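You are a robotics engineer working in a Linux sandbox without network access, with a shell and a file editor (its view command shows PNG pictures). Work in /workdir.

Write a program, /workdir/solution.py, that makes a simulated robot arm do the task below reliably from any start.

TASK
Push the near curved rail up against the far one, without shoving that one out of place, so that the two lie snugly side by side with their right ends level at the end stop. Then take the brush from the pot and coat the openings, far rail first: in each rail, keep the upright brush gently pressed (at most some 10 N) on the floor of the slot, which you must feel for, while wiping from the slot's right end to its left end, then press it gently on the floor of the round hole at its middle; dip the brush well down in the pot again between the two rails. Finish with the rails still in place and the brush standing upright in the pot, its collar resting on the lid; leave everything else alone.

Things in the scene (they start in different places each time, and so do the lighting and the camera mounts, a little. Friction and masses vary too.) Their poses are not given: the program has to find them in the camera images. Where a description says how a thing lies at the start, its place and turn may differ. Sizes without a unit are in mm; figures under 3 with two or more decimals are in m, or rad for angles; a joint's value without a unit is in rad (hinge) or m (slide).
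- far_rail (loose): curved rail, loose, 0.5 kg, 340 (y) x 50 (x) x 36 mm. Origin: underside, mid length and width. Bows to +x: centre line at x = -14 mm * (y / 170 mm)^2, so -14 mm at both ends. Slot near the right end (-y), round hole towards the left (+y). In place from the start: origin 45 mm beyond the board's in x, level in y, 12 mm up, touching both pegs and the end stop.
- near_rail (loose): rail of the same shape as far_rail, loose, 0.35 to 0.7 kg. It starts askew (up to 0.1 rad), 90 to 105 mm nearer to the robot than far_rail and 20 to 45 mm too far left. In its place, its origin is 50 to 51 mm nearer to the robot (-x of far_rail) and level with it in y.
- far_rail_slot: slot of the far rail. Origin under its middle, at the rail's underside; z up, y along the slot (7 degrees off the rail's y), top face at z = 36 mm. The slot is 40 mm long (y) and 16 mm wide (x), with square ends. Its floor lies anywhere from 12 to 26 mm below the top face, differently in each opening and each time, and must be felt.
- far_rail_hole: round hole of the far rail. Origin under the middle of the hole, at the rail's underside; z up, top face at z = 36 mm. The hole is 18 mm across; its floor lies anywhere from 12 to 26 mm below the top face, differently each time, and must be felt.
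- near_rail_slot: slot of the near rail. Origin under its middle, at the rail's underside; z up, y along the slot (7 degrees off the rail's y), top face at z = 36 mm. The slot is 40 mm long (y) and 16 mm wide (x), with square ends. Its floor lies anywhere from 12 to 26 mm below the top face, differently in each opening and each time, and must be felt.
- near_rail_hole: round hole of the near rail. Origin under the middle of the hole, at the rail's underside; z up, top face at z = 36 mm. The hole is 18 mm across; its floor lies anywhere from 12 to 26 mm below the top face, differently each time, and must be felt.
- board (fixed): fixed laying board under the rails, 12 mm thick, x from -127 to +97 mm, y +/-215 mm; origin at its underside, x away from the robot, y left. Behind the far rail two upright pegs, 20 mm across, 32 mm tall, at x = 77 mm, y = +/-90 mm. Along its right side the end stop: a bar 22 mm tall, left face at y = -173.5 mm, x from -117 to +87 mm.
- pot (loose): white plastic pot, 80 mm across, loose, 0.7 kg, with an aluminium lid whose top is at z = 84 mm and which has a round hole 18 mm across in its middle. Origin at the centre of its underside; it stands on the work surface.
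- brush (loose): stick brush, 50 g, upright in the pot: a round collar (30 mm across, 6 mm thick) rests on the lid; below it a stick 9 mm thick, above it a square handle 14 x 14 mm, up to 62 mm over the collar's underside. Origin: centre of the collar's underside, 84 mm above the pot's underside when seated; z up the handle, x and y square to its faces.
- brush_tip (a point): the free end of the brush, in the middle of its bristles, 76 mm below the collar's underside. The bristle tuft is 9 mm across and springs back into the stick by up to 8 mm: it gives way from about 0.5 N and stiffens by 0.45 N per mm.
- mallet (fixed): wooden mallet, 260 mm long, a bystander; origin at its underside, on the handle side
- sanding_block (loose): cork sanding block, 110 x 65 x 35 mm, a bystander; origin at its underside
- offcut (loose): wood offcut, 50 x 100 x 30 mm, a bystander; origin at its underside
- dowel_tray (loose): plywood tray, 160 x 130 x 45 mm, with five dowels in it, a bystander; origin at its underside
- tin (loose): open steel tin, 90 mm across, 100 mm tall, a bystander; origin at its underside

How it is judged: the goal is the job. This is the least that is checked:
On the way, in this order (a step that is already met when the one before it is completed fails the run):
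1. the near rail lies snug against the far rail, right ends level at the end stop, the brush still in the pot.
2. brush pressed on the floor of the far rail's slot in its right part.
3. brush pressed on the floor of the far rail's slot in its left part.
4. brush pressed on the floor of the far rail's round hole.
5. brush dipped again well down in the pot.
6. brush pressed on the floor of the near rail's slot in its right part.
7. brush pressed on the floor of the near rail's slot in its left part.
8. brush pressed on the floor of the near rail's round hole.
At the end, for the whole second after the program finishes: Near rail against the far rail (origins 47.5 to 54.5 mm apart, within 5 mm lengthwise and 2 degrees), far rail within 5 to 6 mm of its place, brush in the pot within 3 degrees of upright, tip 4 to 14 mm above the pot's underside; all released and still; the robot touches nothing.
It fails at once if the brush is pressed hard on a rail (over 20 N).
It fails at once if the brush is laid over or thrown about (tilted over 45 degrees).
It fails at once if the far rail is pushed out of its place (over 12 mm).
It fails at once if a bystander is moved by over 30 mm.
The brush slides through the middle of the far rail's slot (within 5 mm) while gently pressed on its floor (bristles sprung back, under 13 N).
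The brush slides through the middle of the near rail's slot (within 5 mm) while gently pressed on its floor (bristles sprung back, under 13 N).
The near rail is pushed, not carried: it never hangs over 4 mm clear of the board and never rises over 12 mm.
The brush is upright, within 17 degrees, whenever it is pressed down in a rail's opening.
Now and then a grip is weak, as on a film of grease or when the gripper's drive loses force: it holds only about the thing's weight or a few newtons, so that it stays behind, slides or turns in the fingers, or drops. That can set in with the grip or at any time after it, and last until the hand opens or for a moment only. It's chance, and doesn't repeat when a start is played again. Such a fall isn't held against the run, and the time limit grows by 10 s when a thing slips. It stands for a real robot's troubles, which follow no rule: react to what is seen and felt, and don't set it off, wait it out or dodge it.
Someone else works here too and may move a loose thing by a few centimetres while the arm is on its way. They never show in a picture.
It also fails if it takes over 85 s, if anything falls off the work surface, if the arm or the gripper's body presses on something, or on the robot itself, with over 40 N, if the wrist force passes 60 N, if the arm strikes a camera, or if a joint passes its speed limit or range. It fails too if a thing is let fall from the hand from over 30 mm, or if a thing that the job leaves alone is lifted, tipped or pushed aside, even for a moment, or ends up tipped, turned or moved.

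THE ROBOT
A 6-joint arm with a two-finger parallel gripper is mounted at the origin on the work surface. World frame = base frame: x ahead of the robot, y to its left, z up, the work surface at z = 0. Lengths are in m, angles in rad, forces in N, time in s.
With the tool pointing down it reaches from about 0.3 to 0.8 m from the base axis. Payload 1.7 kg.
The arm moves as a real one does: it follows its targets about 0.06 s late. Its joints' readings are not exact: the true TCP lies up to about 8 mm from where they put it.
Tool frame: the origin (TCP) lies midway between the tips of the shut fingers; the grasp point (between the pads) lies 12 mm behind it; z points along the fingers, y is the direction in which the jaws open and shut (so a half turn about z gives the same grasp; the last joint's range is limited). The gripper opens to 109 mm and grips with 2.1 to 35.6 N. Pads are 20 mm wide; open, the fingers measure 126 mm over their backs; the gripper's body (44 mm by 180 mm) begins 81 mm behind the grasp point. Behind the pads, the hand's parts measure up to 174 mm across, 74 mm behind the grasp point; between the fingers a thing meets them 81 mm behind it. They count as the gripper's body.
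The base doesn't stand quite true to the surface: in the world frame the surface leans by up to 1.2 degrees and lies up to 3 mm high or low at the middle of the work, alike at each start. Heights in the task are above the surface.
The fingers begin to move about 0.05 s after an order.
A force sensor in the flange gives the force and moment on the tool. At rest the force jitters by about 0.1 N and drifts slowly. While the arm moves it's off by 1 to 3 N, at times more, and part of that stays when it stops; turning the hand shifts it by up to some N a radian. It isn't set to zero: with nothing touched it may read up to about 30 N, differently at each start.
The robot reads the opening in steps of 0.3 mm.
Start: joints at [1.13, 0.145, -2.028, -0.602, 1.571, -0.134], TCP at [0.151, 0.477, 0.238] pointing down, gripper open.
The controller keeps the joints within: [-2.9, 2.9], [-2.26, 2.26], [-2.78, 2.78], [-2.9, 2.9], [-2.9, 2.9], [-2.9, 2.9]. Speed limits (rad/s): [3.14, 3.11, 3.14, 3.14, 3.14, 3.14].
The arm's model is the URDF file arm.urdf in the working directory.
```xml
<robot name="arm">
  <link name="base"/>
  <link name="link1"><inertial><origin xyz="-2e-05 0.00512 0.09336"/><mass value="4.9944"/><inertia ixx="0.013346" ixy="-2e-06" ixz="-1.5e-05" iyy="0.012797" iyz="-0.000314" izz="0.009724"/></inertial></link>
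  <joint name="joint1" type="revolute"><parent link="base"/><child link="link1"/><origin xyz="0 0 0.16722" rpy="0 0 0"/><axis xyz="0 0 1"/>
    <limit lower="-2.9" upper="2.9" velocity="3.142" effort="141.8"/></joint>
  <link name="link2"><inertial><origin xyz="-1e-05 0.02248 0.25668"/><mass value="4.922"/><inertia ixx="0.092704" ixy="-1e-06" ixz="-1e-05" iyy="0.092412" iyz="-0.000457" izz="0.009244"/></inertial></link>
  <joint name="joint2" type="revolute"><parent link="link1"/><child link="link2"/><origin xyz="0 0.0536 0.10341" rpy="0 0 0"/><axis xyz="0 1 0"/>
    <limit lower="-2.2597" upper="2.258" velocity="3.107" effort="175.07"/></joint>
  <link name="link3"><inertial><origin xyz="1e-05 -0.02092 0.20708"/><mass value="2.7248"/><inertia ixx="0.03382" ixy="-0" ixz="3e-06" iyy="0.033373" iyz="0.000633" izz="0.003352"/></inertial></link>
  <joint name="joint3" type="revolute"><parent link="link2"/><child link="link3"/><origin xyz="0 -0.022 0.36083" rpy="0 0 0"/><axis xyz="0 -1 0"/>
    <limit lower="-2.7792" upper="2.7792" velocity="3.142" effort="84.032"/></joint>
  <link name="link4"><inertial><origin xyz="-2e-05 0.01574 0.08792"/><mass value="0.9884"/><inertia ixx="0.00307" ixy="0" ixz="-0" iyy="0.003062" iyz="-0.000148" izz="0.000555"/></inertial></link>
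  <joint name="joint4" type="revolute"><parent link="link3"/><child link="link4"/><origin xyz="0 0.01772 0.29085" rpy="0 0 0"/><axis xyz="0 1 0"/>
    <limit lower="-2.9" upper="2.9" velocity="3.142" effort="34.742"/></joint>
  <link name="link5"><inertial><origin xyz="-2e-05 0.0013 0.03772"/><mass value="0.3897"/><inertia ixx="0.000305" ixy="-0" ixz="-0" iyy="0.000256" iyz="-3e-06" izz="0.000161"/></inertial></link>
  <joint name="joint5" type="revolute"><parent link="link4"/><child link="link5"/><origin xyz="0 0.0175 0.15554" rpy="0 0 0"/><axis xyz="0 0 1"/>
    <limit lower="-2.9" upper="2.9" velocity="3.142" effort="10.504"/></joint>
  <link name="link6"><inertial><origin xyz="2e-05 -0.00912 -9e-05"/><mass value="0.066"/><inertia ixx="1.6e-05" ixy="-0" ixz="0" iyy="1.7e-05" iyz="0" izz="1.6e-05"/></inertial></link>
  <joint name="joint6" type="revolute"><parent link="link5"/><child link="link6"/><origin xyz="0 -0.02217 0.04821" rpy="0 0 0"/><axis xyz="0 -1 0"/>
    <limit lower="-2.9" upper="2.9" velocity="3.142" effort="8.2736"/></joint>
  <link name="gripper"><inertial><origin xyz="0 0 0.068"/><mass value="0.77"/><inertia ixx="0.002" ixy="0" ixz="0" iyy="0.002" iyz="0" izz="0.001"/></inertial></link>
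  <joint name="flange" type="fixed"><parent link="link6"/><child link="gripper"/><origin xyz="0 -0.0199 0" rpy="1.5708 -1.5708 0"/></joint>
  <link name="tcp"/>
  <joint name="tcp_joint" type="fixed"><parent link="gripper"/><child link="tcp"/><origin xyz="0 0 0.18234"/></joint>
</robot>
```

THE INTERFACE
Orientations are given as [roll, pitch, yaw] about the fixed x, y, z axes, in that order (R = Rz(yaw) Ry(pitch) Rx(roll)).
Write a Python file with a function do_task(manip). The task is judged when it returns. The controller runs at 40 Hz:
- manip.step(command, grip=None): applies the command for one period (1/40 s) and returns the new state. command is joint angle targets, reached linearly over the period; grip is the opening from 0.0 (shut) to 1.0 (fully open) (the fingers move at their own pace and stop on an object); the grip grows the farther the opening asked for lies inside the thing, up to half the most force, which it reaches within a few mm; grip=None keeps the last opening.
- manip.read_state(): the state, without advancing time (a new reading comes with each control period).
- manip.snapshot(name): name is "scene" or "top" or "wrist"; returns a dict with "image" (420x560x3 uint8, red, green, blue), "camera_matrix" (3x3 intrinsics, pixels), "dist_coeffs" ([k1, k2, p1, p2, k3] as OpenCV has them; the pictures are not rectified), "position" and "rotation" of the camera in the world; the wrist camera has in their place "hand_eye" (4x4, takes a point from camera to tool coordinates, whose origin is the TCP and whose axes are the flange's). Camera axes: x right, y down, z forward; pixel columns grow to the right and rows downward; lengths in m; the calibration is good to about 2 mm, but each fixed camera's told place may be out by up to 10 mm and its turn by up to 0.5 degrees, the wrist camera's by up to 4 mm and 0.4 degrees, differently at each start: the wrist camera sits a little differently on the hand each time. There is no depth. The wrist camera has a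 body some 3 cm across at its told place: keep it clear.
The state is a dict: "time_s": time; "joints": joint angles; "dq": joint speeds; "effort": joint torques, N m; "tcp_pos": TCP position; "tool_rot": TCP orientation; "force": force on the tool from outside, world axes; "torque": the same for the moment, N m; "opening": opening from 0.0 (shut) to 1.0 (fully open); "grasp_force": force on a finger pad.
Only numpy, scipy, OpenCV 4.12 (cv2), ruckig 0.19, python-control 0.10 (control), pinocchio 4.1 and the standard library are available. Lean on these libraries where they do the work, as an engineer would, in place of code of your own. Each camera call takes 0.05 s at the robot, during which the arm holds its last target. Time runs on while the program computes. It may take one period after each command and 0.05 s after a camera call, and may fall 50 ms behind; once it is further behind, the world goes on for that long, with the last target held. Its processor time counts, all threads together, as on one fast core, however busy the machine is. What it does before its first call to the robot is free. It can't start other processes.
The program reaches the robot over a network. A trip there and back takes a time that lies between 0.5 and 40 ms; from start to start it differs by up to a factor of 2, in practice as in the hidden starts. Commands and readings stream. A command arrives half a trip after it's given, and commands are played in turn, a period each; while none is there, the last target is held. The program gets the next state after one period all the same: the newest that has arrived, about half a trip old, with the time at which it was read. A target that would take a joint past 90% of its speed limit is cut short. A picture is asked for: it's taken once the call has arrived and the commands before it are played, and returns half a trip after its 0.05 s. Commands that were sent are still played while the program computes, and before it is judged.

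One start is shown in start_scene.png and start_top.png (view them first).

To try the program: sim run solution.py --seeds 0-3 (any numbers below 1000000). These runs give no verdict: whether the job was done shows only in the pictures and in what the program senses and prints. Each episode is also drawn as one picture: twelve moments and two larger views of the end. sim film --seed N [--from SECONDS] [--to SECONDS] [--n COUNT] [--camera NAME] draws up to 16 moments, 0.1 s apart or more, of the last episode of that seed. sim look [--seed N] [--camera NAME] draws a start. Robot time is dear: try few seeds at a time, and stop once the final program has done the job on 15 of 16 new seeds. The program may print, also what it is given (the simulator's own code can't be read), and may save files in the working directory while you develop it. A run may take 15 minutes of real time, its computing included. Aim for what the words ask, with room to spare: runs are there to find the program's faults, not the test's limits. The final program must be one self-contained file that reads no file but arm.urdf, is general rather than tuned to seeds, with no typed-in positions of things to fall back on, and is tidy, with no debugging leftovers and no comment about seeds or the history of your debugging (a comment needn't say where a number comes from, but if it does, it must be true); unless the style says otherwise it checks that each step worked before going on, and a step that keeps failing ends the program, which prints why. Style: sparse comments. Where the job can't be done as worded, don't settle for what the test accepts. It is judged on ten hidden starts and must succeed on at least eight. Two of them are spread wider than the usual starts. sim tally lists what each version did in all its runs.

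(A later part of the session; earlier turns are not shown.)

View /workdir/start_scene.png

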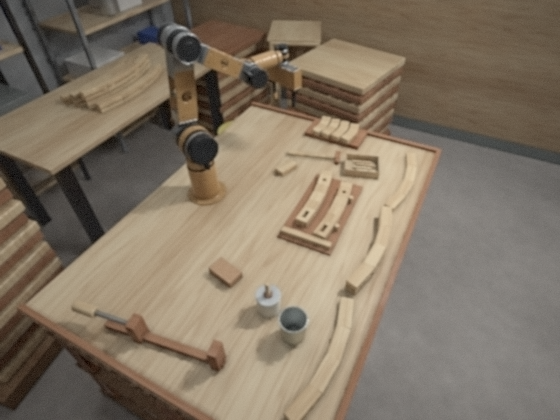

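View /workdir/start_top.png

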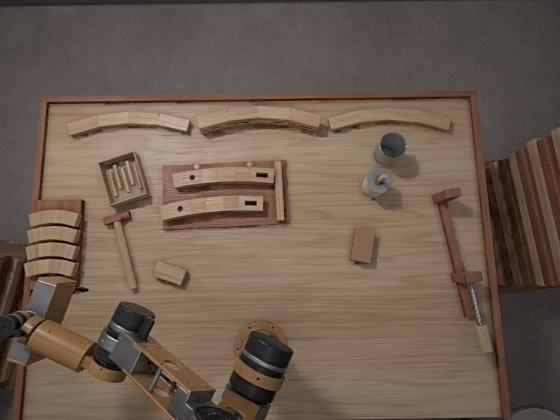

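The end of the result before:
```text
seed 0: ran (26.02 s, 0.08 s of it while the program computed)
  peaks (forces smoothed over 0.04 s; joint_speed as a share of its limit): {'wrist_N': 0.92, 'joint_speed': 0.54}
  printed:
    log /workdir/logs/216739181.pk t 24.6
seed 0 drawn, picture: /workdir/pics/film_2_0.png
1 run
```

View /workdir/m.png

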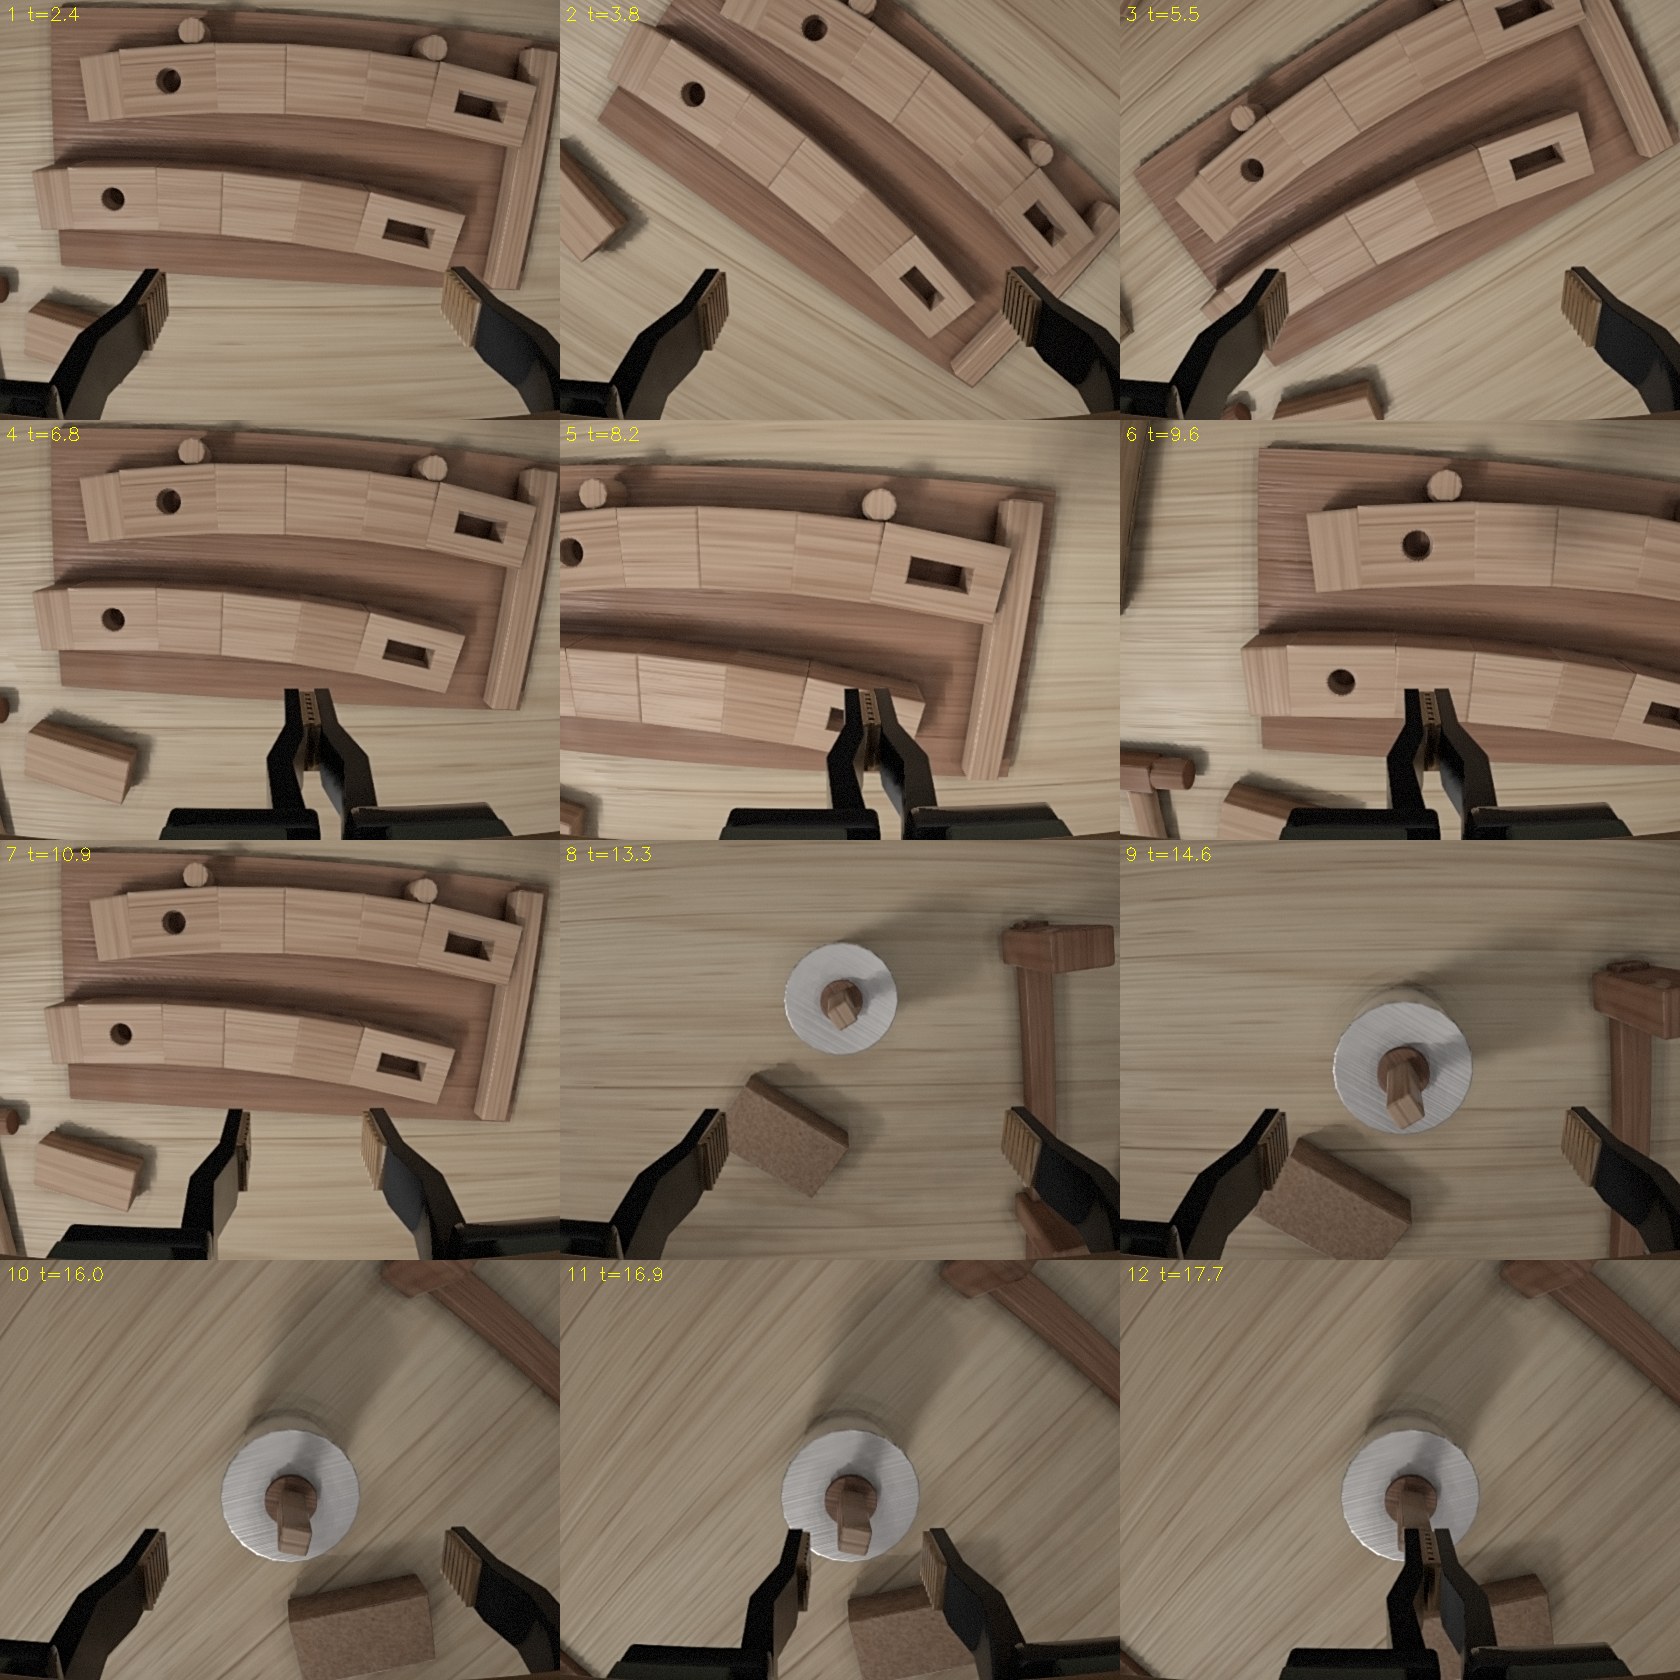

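```bash
cd /workdir; cat > t1.py <<'E'
import pickle,cv2,numpy as np
st,sn=pickle.load(open('logs/216739181.pk','rb'))
def crop(i,u,v,r=50): return cv2.resize(sn[i]['image'][max(0,v-r):max(0,v-r)+2*r,u-r:u+r,::-1],(500,500),interpolation=cv2.INTER_CUBIC)
cv2.imwrite('z.png',np.vstack([np.hstack([crop(1,168,80),crop(1,480,105),crop(5,378,152)]),np.hstack([crop(4,308,295),crop(9,284,245),crop(10,290,255)])]))
E
python t1.py; python -c "import matplotlib" ; cat > plot.py <<'E'
import pickle,sys,cv2,numpy as np,glob,os
f=sys.argv[1] if sys.argv[1]!='-' else max(glob.glob('logs/*.pk'),key=os.path.getmtime)
st,sn=pickle.load(open(f,'rb'))
t0,t1=(float(sys.argv[2]),float(sys.argv[3])) if len(sys.argv)>2 else (0,200)
st=[s for s in st if t0<=s['time_s']<=t1]
t=np.array([s['time_s'] for s in st]);F=np.array([s['force'] for s in st]);P=np.array([s['tcp_pos'] for s in st])*1000
rows=[('Fx',F[:,0]),('Fy',F[:,1]),('Fz',F[:,2]),('x',P[:,0]),('y',P[:,1]),('z',P[:,2]),('grasp',np.array([s['grasp_force'] for s in st])),('open',109*np.array([s['opening'] for s in st]))]
W,H=1600,170;out=[]
for n,y in rows:
    a=np.full((H,W,3),255,np.uint8);lo,hi=y.min(),y.max()+1e-6
    X=lambda x:(60+(x-t[0])/(t[-1]-t[0])*(W-70))
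    stp=max(1,int((t[-1]-t[0])/20))
    for k in range(int(t[0])+1,int(t[-1])+1,stp): cv2.line(a,(int(X(k)),0),(int(X(k)),H),(220,220,220));cv2.putText(a,str(k),(int(X(k)),H-3),0,.4,(0,0,0))
    for v in np.linspace(lo,hi,5): yy=int(H-15-(v-lo)/(hi-lo)*(H-25));cv2.line(a,(60,yy),(W,yy),(220,220,220));cv2.putText(a,f"{v:.1f}",(0,yy+4),0,.4,(0,0,0))
    cv2.polylines(a,[np.c_[X(t),H-15-(y-lo)/(hi-lo)*(H-25)].astype(np.int32)],False,(200,0,0));cv2.putText(a,n,(70,20),0,.6,(0,0,255));out.append(a)
cv2.imwrite('pl.png',np.vstack(out))
E
python plot.py -
```

View /workdir/z.png

View /workdir/pl.png

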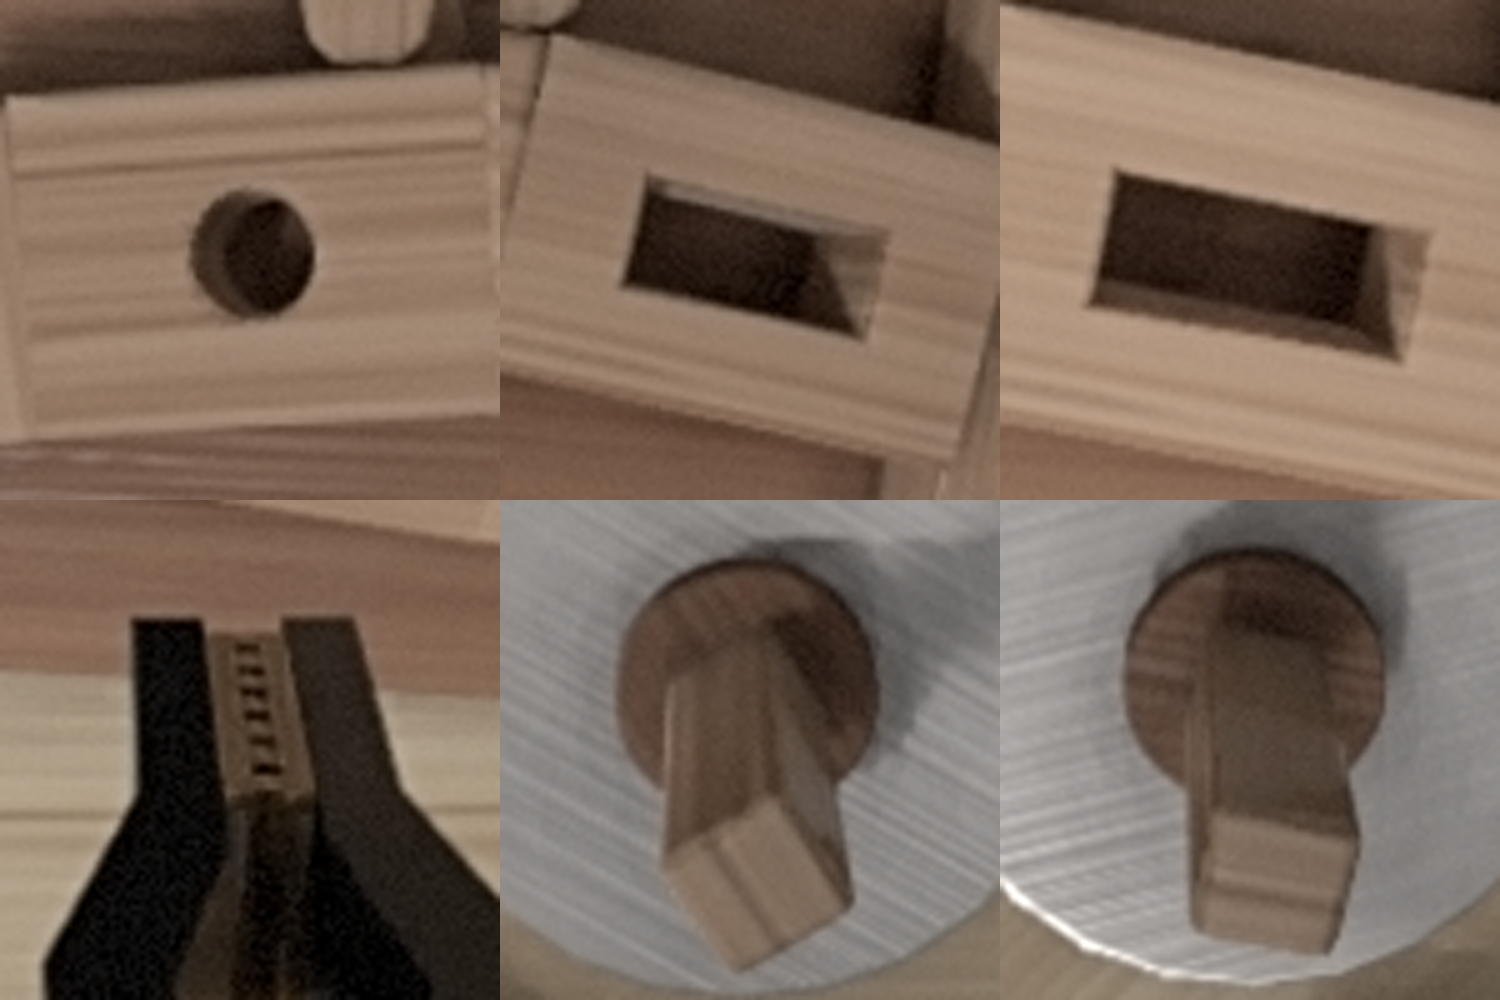

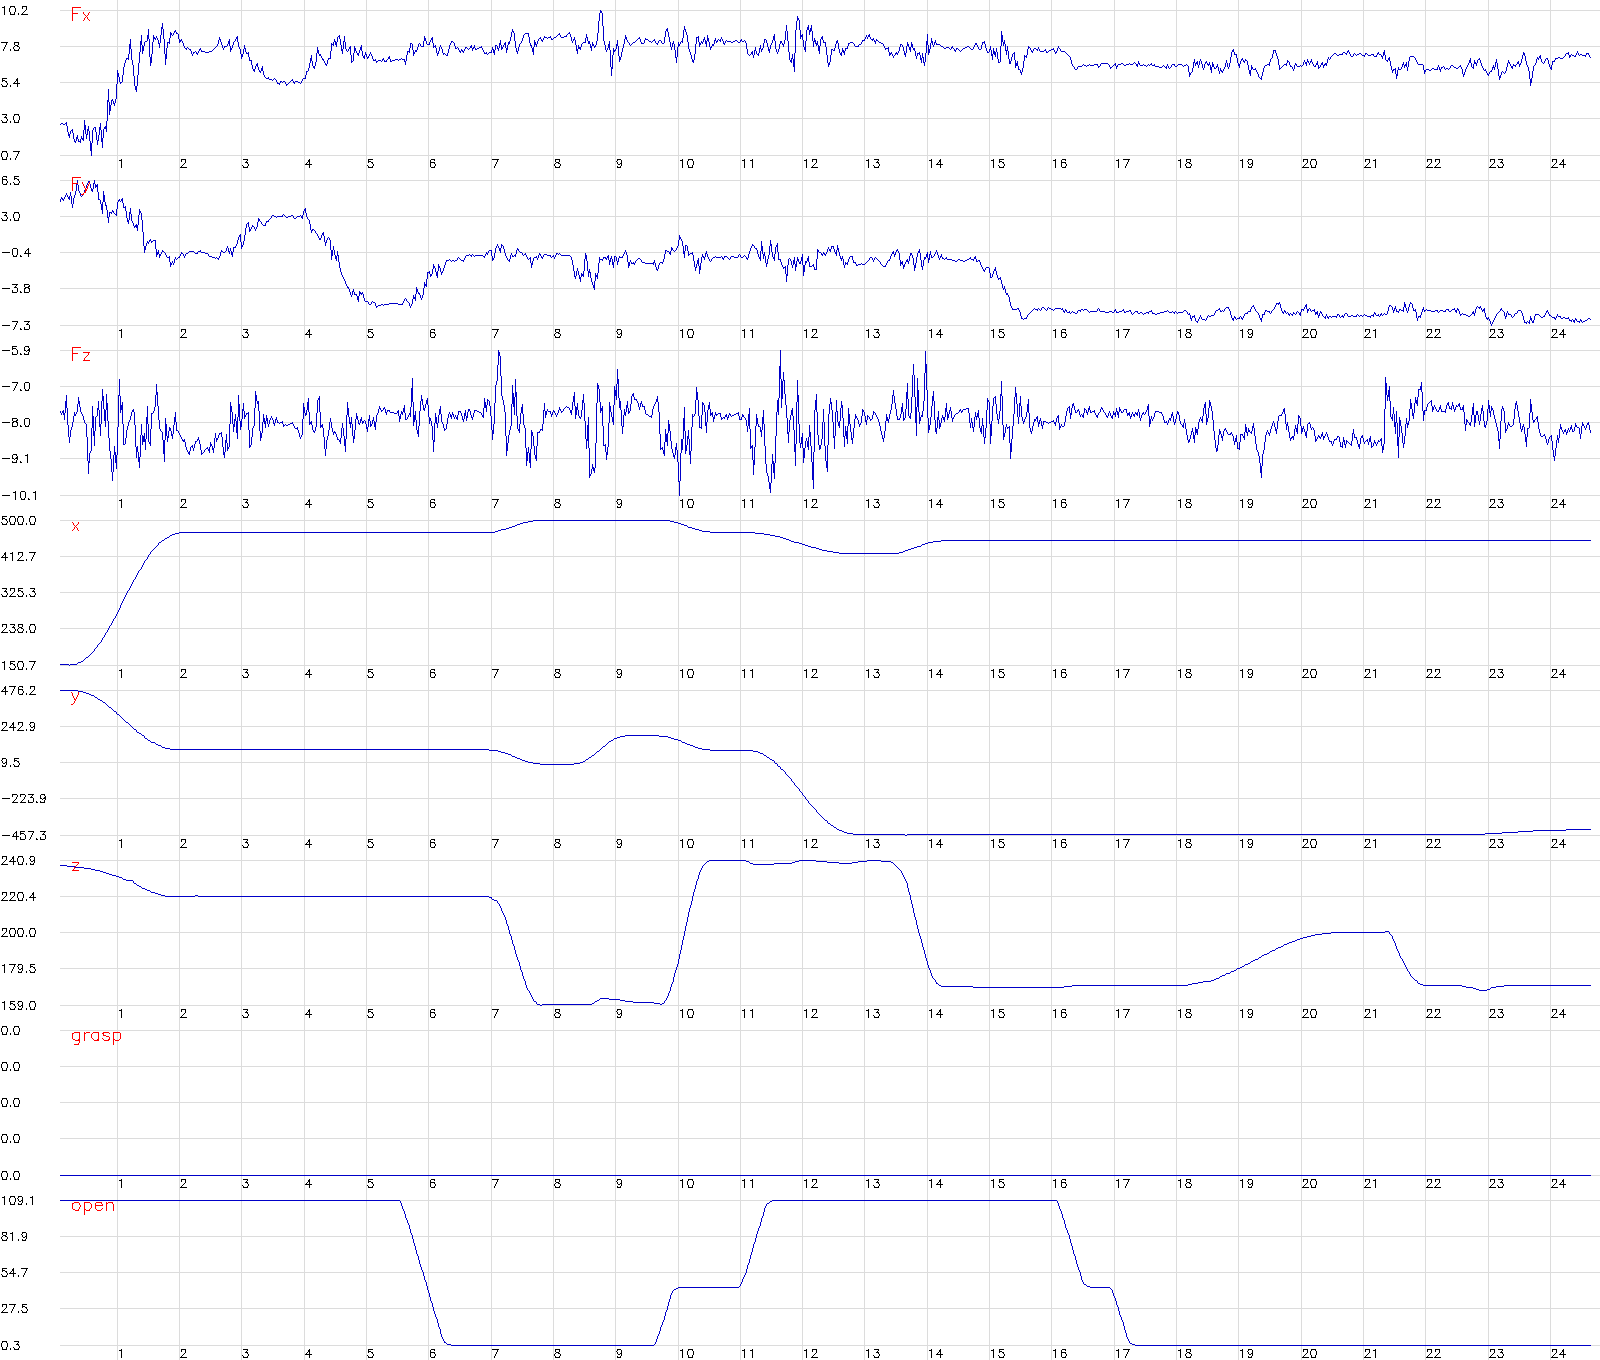

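```bash
cd /workdir; cat > vis.py <<'E'
import functools
import itertools

import cv2
import numpy as np
import pinocchio as pin
from ruckig import InputParameter, Ruckig, Trajectory
from scipy.optimize import least_squares
from scipy.spatial.transform import Rotation

cv2.setNumThreads(1)

MM = 1e-3
UP = np.array([0.0, 0.0, 1.0])
RAIL_TOP = 48 * MM
LID_TOP = 84 * MM
SLOT_AT = np.array([-8.0, -128.0, 0.0]) * MM
HOLE_AT = np.array([-5.5, 106.0, 0.0]) * MM
SLOT_TURN = np.radians(-7)


class Failure(Exception):
    pass


def rz(angle):
    return pin.rpy.rpyToMatrix(0.0, 0.0, float(angle))


def at_height(point, z):
    return np.array([point[0], point[1], z])


@functools.cache
def undistortion(matrix, coeffs):
    told = np.reshape(matrix, (3, 3))
    wider = told + [[0, 0, 30], [0, 0, 20], [0, 0, 0]]
    return wider, cv2.initUndistortRectifyMap(told, np.array(coeffs), None, wider, (620, 460), cv2.CV_16SC2)


class View:
    """An undistorted picture and the pose of the camera that took it."""

    def __init__(self, shot, pose):
        self.K, maps = undistortion(tuple(np.ravel(shot["camera_matrix"])), tuple(np.ravel(shot["dist_coeffs"])))
        self.image = cv2.remap(shot["image"], *maps, cv2.INTER_LINEAR, borderMode=cv2.BORDER_REPLICATE)
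        self.pose = pose

    def project(self, points):
        h = (points - self.pose.translation) @ self.pose.rotation @ self.K.T
        return h[..., :2] / h[..., 2:]

    def slide(self, point, z):
        """The point at height z on the line of sight through the given one."""
        eye = self.pose.translation
        return eye + (point - eye) * (z - eye[2]) / (point[2] - eye[2])

    def sample(self, pixels):
        """Logarithms of the colours at the given pixels."""
        colours = cv2.remap(self.image, pixels.astype(np.float32), None, cv2.INTER_LINEAR,
                            borderMode=cv2.BORDER_REPLICATE)
        return np.log(colours.astype(np.float32) + 8)

    def plan(self, centre, half_x, half_y, step):
        """A level grid of points round the centre, and the log colours seen there."""
        x, y = np.meshgrid(np.arange(-half_x, half_x, step), np.arange(-half_y, half_y, step), indexing="ij")
        grid = centre + np.dstack([x, y, 0 * x])
        return grid, self.sample(self.project(grid))


def brightness(colours):
    return colours[..., 1]


def warmth(colours):
    return colours[..., 0] - colours[..., 2]


def ellipse_mask(half_x, half_y, step, thickness=-1):
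    rows, cols = round(half_x / step), round(half_y / step)
    mask = np.zeros((2 * rows + 1, 2 * cols + 1), np.uint8)
    return cv2.ellipse(mask, (cols, rows), (cols, rows), 0, 0, 360, 1, thickness)


def mean_under(image, mask):
    return cv2.filter2D(image, -1, mask.astype(np.float32) / mask.sum())


def peaks(score, grid, least, count):
    rows, cols = np.nonzero((score >= cv2.dilate(score, np.ones((15, 15)))) & (score > least))
    order = np.argsort(-score[rows, cols])[:count]
    return [(score[r, c], grid[r, c]) for r, c in zip(rows[order], cols[order])]


def circle(radius, count=48):
    angles = np.linspace(0, 2 * np.pi, count, endpoint=False)
    normals = np.c_[np.cos(angles), np.sin(angles), 0 * angles]
    return radius * normals, normals


def rectangle(half_x, half_y, yaw):
    points, normals = [], []
    for turn, (out, along) in enumerate([(half_x, half_y), (half_y, half_x)] * 2):
        run = np.linspace(-1, 1, round(2 * along / MM)) * (along - MM)
        frame = rz(yaw + turn * np.pi / 2)
        points.append(np.c_[0 * run + out, run, 0 * run] @ frame.T)
        normals.append(np.tile(frame[:, 0], (len(run), 1)))
    return np.vstack(points), np.vstack(normals)


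def fit_outline(view, model, start, normals, contrast, reaches, weights=1.0):
    """Fit model(parameters) -> outline points to the picture's edges.

    contrast(outside - inside) rates a step in log colour; reaches are search ranges in pixels.
    Returns the parameters and the share of the outline that lies on an edge.
    """
    params = np.array(start, float)
    for reach in reaches:
        points = model(params)
        pixels = view.project(points)
        across = view.project(points + MM * normals) - pixels
        across /= np.linalg.norm(across, axis=1, keepdims=True)
        offsets = np.arange(-reach - 1, reach + 1.01, 0.25)
        profile = view.sample(pixels[:, None] + offsets[:, None] * across[:, None])
        profile = cv2.blur(profile, (3, 1))
        steps = contrast(profile[:, 8:] - profile[:, :-8])
        found = offsets[4:-4][steps.argmax(1)]
        strength = np.clip(steps.max(1), 0, 1)
        target = pixels + found[:, None] * across
        weight = weights * np.minimum(strength / (np.percentile(strength, 70) + 1e-6), 1)

        def miss(p):
            return ((view.project(model(p)) - target) * across).sum(1)

        params = least_squares(lambda p: np.r_[weight * miss(p), 20 * (p - start)], params, loss="cauchy",
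                               f_scale=reach / 5, x_scale=MM, ftol=1e-3, max_nfev=12).x
    return params, np.mean((np.abs(miss(params)) < 1) & (strength > 0.1))


class Rail:
    """A rail's pose at its top face, from the middles of its two openings."""

    def __init__(self, slot, hole):
        self.slot, self.hole = slot, hole
        seen, own = hole - slot, HOLE_AT - SLOT_AT
        self.yaw = np.arctan2(-seen[0], seen[1]) - np.arctan2(-own[0], own[1])
        self.origin = (slot + hole - rz(self.yaw) @ (HOLE_AT + SLOT_AT)) / 2

    def point(self, x, y, z=0.0):
        return self.origin + rz(self.yaw) @ [x, y, z]

    def local(self, point):
        return rz(-self.yaw) @ (point - self.origin)


def spot_rails(view, centre, half_x, half_y):
    """Rough (far, near) rails: two pairs of dark openings, each ringed by bright wood."""
    step = 2 * MM
    grid, colours = view.plan(centre, half_x, half_y, step)
    light = cv2.GaussianBlur(brightness(colours), (3, 3), 0)

    def openings(ring, core):
        score = cv2.erode(light, ellipse_mask(*ring, step, 1)) - mean_under(light, ellipse_mask(*core, step))
        return peaks(score, grid, 0.15, 12)

    rails = []
    for (a, slot), (b, hole) in itertools.product(openings((17 * MM, 30 * MM), (4 * MM, 12 * MM)),
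                                                  openings((16 * MM, 16 * MM), (4 * MM, 4 * MM))):
        rail = Rail(slot, hole)
        if abs(np.linalg.norm(hole - slot) - np.linalg.norm(HOLE_AT - SLOT_AT)) < 16 * MM and abs(rail.yaw) < 0.7:
            rails.append((a + b, rail))
    pairs = [(a + b, far, near) for (a, far), (b, near) in itertools.permutations(rails, 2)
             if -0.2 < far.local(near.origin)[0] < -0.04 and abs(far.local(near.origin)[1]) < 0.12
             and abs(far.yaw - near.yaw) < 0.5]
    return max(pairs, key=lambda pair: pair[0])[1:] if pairs else None


def fit_opening(view, centre, outline, reaches=(6, 3, 1.5), keep=None):
    points, normals = outline
    if keep is not None:
        points, normals = points[keep], normals[keep]
    # The rim on the camera's side hides its wall and is sharp; a lit wall blurs the other side.
    sight = view.pose.translation - centre - points
    weights = np.clip(1 + 8 * (normals * sight).sum(1) / sight[:, 2], 0.3, 1)
    shift, share = fit_outline(view, lambda p: centre + points + [*p, 0], [0, 0], normals, brightness, reaches, weights)
    return centre + [*shift, 0], share


def slot_outline(yaw):
    return rectangle(8 * MM, 20 * MM, yaw + SLOT_TURN)
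E
cat > t2.py <<'E'
from vis import *
import pickle,time
np.set_printoptions(precision=2,suppress=True)
st,sn=pickle.load(open('logs/216739181.pk','rb'))
def wv(s,he=None):
    T=pin.SE3(pin.rpy.rpyToMatrix(s['state']['tool_rot']),s['state']['tcp_pos'])
    return View(s,T*pin.SE3(s['hand_eye'] if he is None else he))
if __name__=="__main__":
  top=View(sn[0],pin.SE3(pin.rpy.rpyToMatrix(sn[0]['rotation']),sn[0]['position']))
  t=time.time();far,near=spot_rails(top,np.array([.52,0,.048]),.25,.45);print(time.time()-t,far.origin*1e3,far.yaw,near.origin*1e3,near.yaw)
  for k in range(1,19):
    s=dict(sn[0],image=cv2.imread(f'pics/look_{k}.png')[...,::-1].copy())
    r=spot_rails(View(s,top.pose),np.array([.52,0,.048]),.25,.45)
    print(k,r and (r[0].origin*1e3,round(r[0].yaw,2),r[0].local(r[1].origin)*1e3,[np.linalg.norm(x.hole-x.slot).round(3) for x in r]))
  obs=[]
  for i in range(1,8):
    v=wv(sn[i]);r=spot_rails(v,far.origin-[.05,0,0],.13,.25)
    if r is None: r=last
    else: last=r
    t=time.time()
    for j,(c,o) in enumerate([(r[0].slot,slot_outline(r[0].yaw)),(r[0].hole,circle(.009)),(r[1].slot,slot_outline(r[1].yaw)),(r[1].hole,circle(.009))]):
        p,sh=fit_opening(v,c,o);print(i,j,c*1e3,p*1e3,round(sh,2))
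        px=v.project(p)
        if sh>.55 and 20<px[1]<440 and 40<px[0]<580: obs.append((i,j,px,p))
    print(time.time()-t)
  V={i:wv(sn[i]) for i in range(1,8)};P0={i:V[i].pose for i in V}
  def res(x):
    for i in V: V[i].pose=P0[i]*pin.SE3(pin.exp3(x[15:18]),x[12:15])
    return np.r_[np.concatenate([V[i].project(x[3*j:3*j+3])-px for i,j,px,_ in obs]),x[12:15]*100,x[15:]*60]
  x=least_squares(res,np.r_[np.concatenate([o[3] for o in obs[:4]]),np.zeros(6)],loss='soft_l1').x
  print(x.reshape(-1,3)*1e3,res(x));print(np.linalg.norm(x[:3]-x[3:6]),np.linalg.norm(x[6:9]-x[9:12]))
E
python t2.py
```

```text
0.5352582931518555 [566.46  73.53  48.  ] -0.06608853704942849 [473.   124.13  48.  ] -0.11791339643455404
1 (array([564.86, -25.68,  48.  ]), np.float64(-0.32), array([-55.79,  -8.47,   0.  ]), [np.float64(0.228), np.float64(0.23)])
2 (array([564.56, -70.26,  48.  ]), np.float64(-0.56), array([-56.2 ,  -3.92,   0.  ]), [np.float64(0.219), np.float64(0.229)])
3 (array([ 569.58, -127.6 ,   48.  ]), np.float64(-0.41), array([-56.05,  -7.1 ,   0.  ]), [np.float64(0.23), np.float64(0.234)])
4 (array([597.58, -62.56,  48.  ]), np.float64(-0.08), array([-88.26,  32.58,   0.  ]), [np.float64(0.227), np.float64(0.228)])
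5 (array([640.11,  15.77,  48.  ]), np.float64(-0.03), array([-103.45,   42.63,    0.  ]), [np.float64(0.23), np.float64(0.23)])
6 (array([515.54,  63.45,  48.  ]), np.float64(-0.4), array([-58.97,  -8.88,   0.  ]), [np.float64(0.223), np.float64(0.227)])
7 (array([529.56,   0.46,  48.  ]), np.float64(-0.08), array([-42.29,  10.8 ,   0.  ]), [np.float64(0.233), np.float64(0.225)])
8 (array([598.82, -25.04,  48.  ]), np.float64(-0.01), array([-104.19,   29.32,    0.  ]), [np.float64(0.232), np.float64(0.232)])
9 (array([589.15, -88.65,  48.  ]), np.float64(0.05), array([-104.02,   32.42,    0.  ]), [np.float64(0.232), np.float64(0.226)])
10 (array([646.66,  -8.61,  48.  ]), np.float64(-0.08), array([-98.25,  43.98,   0.  ]), [np.float64(0.231), np.float64(0.231)])
11 (array([638.49, -64.49,  48.  ]), np.float64(-0.07), array([-88.17,  33.46,   0.  ]), [np.float64(0.227), np.float64(0.228)])
12 (array([633.37,  67.59,  48.  ]), np.float64(-0.06), array([-90.06,  39.3 ,   0.  ]), [np.float64(0.235), np.float64(0.238)])
13 (array([655.01, 109.83,  48.  ]), np.float64(-0.02), array([-89.36,  44.58,   0.  ]), [np.float64(0.23), np.float64(0.231)])
14 (array([ 587.54, -113.87,   48.  ]), np.float64(0.02), array([-46.45,  12.75,   0.  ]), [np.float64(0.234), np.float64(0.225)])
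15 (array([654.66, -52.61,  48.  ]), np.float64(-0.08), array([-95.28,  42.94,   0.  ]), [np.float64(0.231), np.float64(0.234)])
16 (array([571.73, -71.99,  48.  ]), np.float64(0.0), array([-99.79,  39.69,   0.  ]), [np.float64(0.23), np.float64(0.233)])
17 (array([564.28, -87.34,  48.  ]), np.float64(-0.05), array([-95.77,  18.84,   0.  ]), [np.float64(0.236), np.float64(0.234)])
18 (array([594.66, -80.61,  48.  ]), np.float64(-0.08), array([-93.16,  24.71,   0.  ]), [np.float64(0.231), np.float64(0.23)])
1 0 [536.46 -52.47  48.  ] [536.91 -53.27  48.  ] 0.94
1 1 [552.46 179.53  48.  ] [553.67 180.39  48.  ] 0.94
1 2 [436.46  -2.47  48.  ] [436.22  -3.65  48.  ] 0.92
1 3 [466.46 227.53  48.  ] [464.78 229.48  48.  ] 1.0
0.043816566467285156
2 0 [536.46 -50.47  48.  ] [537.31 -53.62  48.  ] 0.99
2 1 [552.46 179.53  48.  ] [554.36 180.1   48.  ] 0.9
2 2 [436.46  -4.47  48.  ] [436.7   -4.05  48.  ] 0.94
2 3 [466.46 227.53  48.  ] [465.16 229.19  48.  ] 0.94
0.050730228424072266
3 0 [536.46 -50.47  48.  ] [536.73 -53.02  48.  ] 0.64
3 1 [552.46 179.53  48.  ] [553.33 181.13  48.  ] 1.0
3 2 [436.46  -4.47  48.  ] [436.25  -2.93  48.  ] 0.95
3 3 [466.46 227.53  48.  ] [468.37 225.51  48.  ] 0.42
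0.05955386161804199
4 0 [536.46 -52.47  48.  ] [536.92 -53.35  48.  ] 0.95
4 1 [552.46 177.53  48.  ] [553.61 180.49  48.  ] 0.94
4 2 [436.46  -2.47  48.  ] [436.22  -3.7   48.  ] 0.89
4 3 [466.46 227.53  48.  ] [464.79 229.51  48.  ] 1.0
0.051549434661865234
5 0 [536.46 -52.47  48.  ] [536.51 -53.67  48.  ] 0.96
5 1 [552.46 177.53  48.  ] [553.49 181.06  48.  ] 0.79
5 2 [436.46  -2.47  48.  ] [435.86  -3.64  48.  ] 0.44
5 3 [466.46 227.53  48.  ] [468.29 225.07  48.  ] 0.0
0.049660682678222656
6 0 [536.46 -52.47  48.  ] [534.53 -53.71  48.  ] 0.0
6 1 [552.46 177.53  48.  ] [554.4  178.96  48.  ] 0.77
6 2 [436.46  -2.47  48.  ] [437.4   -4.41  48.  ] 0.71
6 3 [466.46 227.53  48.  ] [465.75 228.08  48.  ] 0.96
0.04763531684875488
7 0 [536.46 -52.47  48.  ] [536.88 -53.23  48.  ] 0.85
7 1 [552.46 179.53  48.  ] [553.44 180.69  48.  ] 0.9
7 2 [436.46  -2.47  48.  ] [436.12  -3.59  48.  ] 0.93
7 3 [466.46 227.53  48.  ] [464.66 229.96  48.  ] 1.0
0.0444798469543457
[[535.85 -52.61  50.09]
 [554.15 179.6   51.02]
 [436.75  -1.6   51.77]
 [466.38 229.09  49.43]
 [ -1.94   1.97   0.6 ]
 [  6.13   3.56   8.65]] [ 0.06 -0.08 -0.11 -0.01 -0.01 -0.06 -0.07 -0.01  0.03 -0.08 -0.21  0.26
  0.1   0.1   0.15 -0.25 -0.16 -0.06  0.18  0.08 -0.05 -0.06  0.02 -0.08
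 -0.08 -0.06 -0.02  0.01  0.09  0.15  0.02  0.01 -0.25  0.3  -0.1   0.05
  0.18 -0.13 -0.16 -0.1   0.46 -0.04 -0.19  0.2   0.06  0.37  0.21  0.52]
0.2329244197992801 0.23260243750543577
```

```bash
cd /workdir; python - <<'E'
import re
s=open('vis.py').read()
s=s.replace("""             if -0.2 < far.local(near.origin)[0] < -0.04 and abs(far.local(near.origin)[1]) < 0.12
             and abs(far.yaw - near.yaw) < 0.5]""","""             if all(-0.2 < gap[0] < -0.035 and abs(gap[1]) < 0.12
                    for gap in (near.slot - far.slot, near.hole - far.hole))]""")
open('vis.py','w').write(s)
E
python t2.py | head -19; cat > t3.py <<'E'
from t2 import *
import matplotlib; matplotlib.use('Agg'); import matplotlib.pyplot as plt
v=wv(sn[7]);c=np.array([.5,.09,.0505]);r=spot_rails(v,c,.13,.25)
R=[Rail(fit_opening(v,x.slot,slot_outline(x.yaw))[0],fit_opening(v,x.hole,circle(.009))[0]) for x in r]
fig,ax=plt.subplots(3,1,figsize=(18,15))
for a,rl in zip(ax,R):
    X,Y=np.meshgrid(np.arange(-50,50,.25),np.arange(-200,200,.25),indexing='ij')
    g=rl.origin+np.dstack([X,Y,0*X])*1e-3@rz(rl.yaw).T
    a.imshow((np.exp(v.sample(v.project(g)))-8).clip(0,255).astype(np.uint8),extent=[-200,200,-50,50],origin='lower')
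    y=np.linspace(-170,170);x=-14*(y/170)**2
    for o in(-25,0,25):a.plot(y,x+o,'c',lw=.5)
    for o in(-170,170):a.plot([o,o],[-39,11],'c',lw=.5)
    print(np.linalg.norm(rl.slot-rl.hole))
v=View(sn[1],pin.SE3(sn[1]['hand_eye']));ax[2].imshow(v.image)
for sy in(-1,1):
  p=v.project(np.array([[11,57.5*sy,0],[11,63*sy,0],[11,63*sy,-24]])*1e-3);ax[2].plot(*p.T,'c',lw=.5)
ax[2].set_xlim(140,540);ax[2].set_ylim(380,270)
plt.tight_layout();plt.savefig('z.png',dpi=90)
E
python t3.py
```

View /workdir/z.png

```text
0.22492289543151855 [566.46  73.53  48.  ] -0.06608853704942849 [473.   124.13  48.  ] -0.11791339643455404
1 (array([604.96, -31.55,  48.  ]), np.float64(0.07), array([-94.41,  22.05,   0.  ]), [np.float64(0.234), np.float64(0.23)])
2 (array([608.67, -86.62,  48.  ]), np.float64(-0.09), array([-97.18,  34.62,   0.  ]), [np.float64(0.227), np.float64(0.229)])
3 (array([ 609.01, -134.17,   48.  ]), np.float64(-0.02), array([-94.18,  20.14,   0.  ]), [np.float64(0.23), np.float64(0.234)])
4 (array([597.58, -62.56,  48.  ]), np.float64(-0.08), array([-88.26,  32.58,   0.  ]), [np.float64(0.227), np.float64(0.228)])
5 (array([640.11,  15.77,  48.  ]), np.float64(-0.03), array([-103.45,   42.63,    0.  ]), [np.float64(0.23), np.float64(0.23)])
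6 (array([552.1 ,  51.78,  48.  ]), np.float64(-0.03), array([-95.07,  23.7 ,   0.  ]), [np.float64(0.234), np.float64(0.227)])
7 (array([529.56,   0.46,  48.  ]), np.float64(-0.08), array([-93.63,  30.11,   0.  ]), [np.float64(0.233), np.float64(0.235)])
8 (array([598.82, -25.04,  48.  ]), np.float64(-0.01), array([-104.19,   29.32,    0.  ]), [np.float64(0.232), np.float64(0.232)])
9 (array([589.15, -88.65,  48.  ]), np.float64(0.05), array([-104.02,   32.42,    0.  ]), [np.float64(0.232), np.float64(0.226)])
10 (array([646.66,  -8.61,  48.  ]), np.float64(-0.08), array([-98.25,  43.98,   0.  ]), [np.float64(0.231), np.float64(0.231)])
11 (array([638.49, -64.49,  48.  ]), np.float64(-0.07), array([-88.17,  33.46,   0.  ]), [np.float64(0.227), np.float64(0.228)])
12 (array([633.37,  67.59,  48.  ]), np.float64(-0.06), array([-90.06,  39.3 ,   0.  ]), [np.float64(0.235), np.float64(0.238)])
13 (array([655.01, 109.83,  48.  ]), np.float64(-0.02), array([-89.36,  44.58,   0.  ]), [np.float64(0.23), np.float64(0.231)])
14 (array([ 587.54, -113.87,   48.  ]), np.float64(0.02), array([-96.98,  34.64,   0.  ]), [np.float64(0.234), np.float64(0.236)])
15 (array([654.66, -52.61,  48.  ]), np.float64(-0.08), array([-95.28,  42.94,   0.  ]), [np.float64(0.231), np.float64(0.234)])
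16 (array([571.73, -71.99,  48.  ]), np.float64(0.0), array([-99.79,  39.69,   0.  ]), [np.float64(0.23), np.float64(0.233)])
17 (array([564.28, -87.34,  48.  ]), np.float64(-0.05), array([-95.77,  18.84,   0.  ]), [np.float64(0.236), np.float64(0.234)])
18 (array([594.66, -80.61,  48.  ]), np.float64(-0.08), array([-93.16,  24.71,   0.  ]), [np.float64(0.231), np.float64(0.23)])
0.23301654349084275
0.23384446133295167
```

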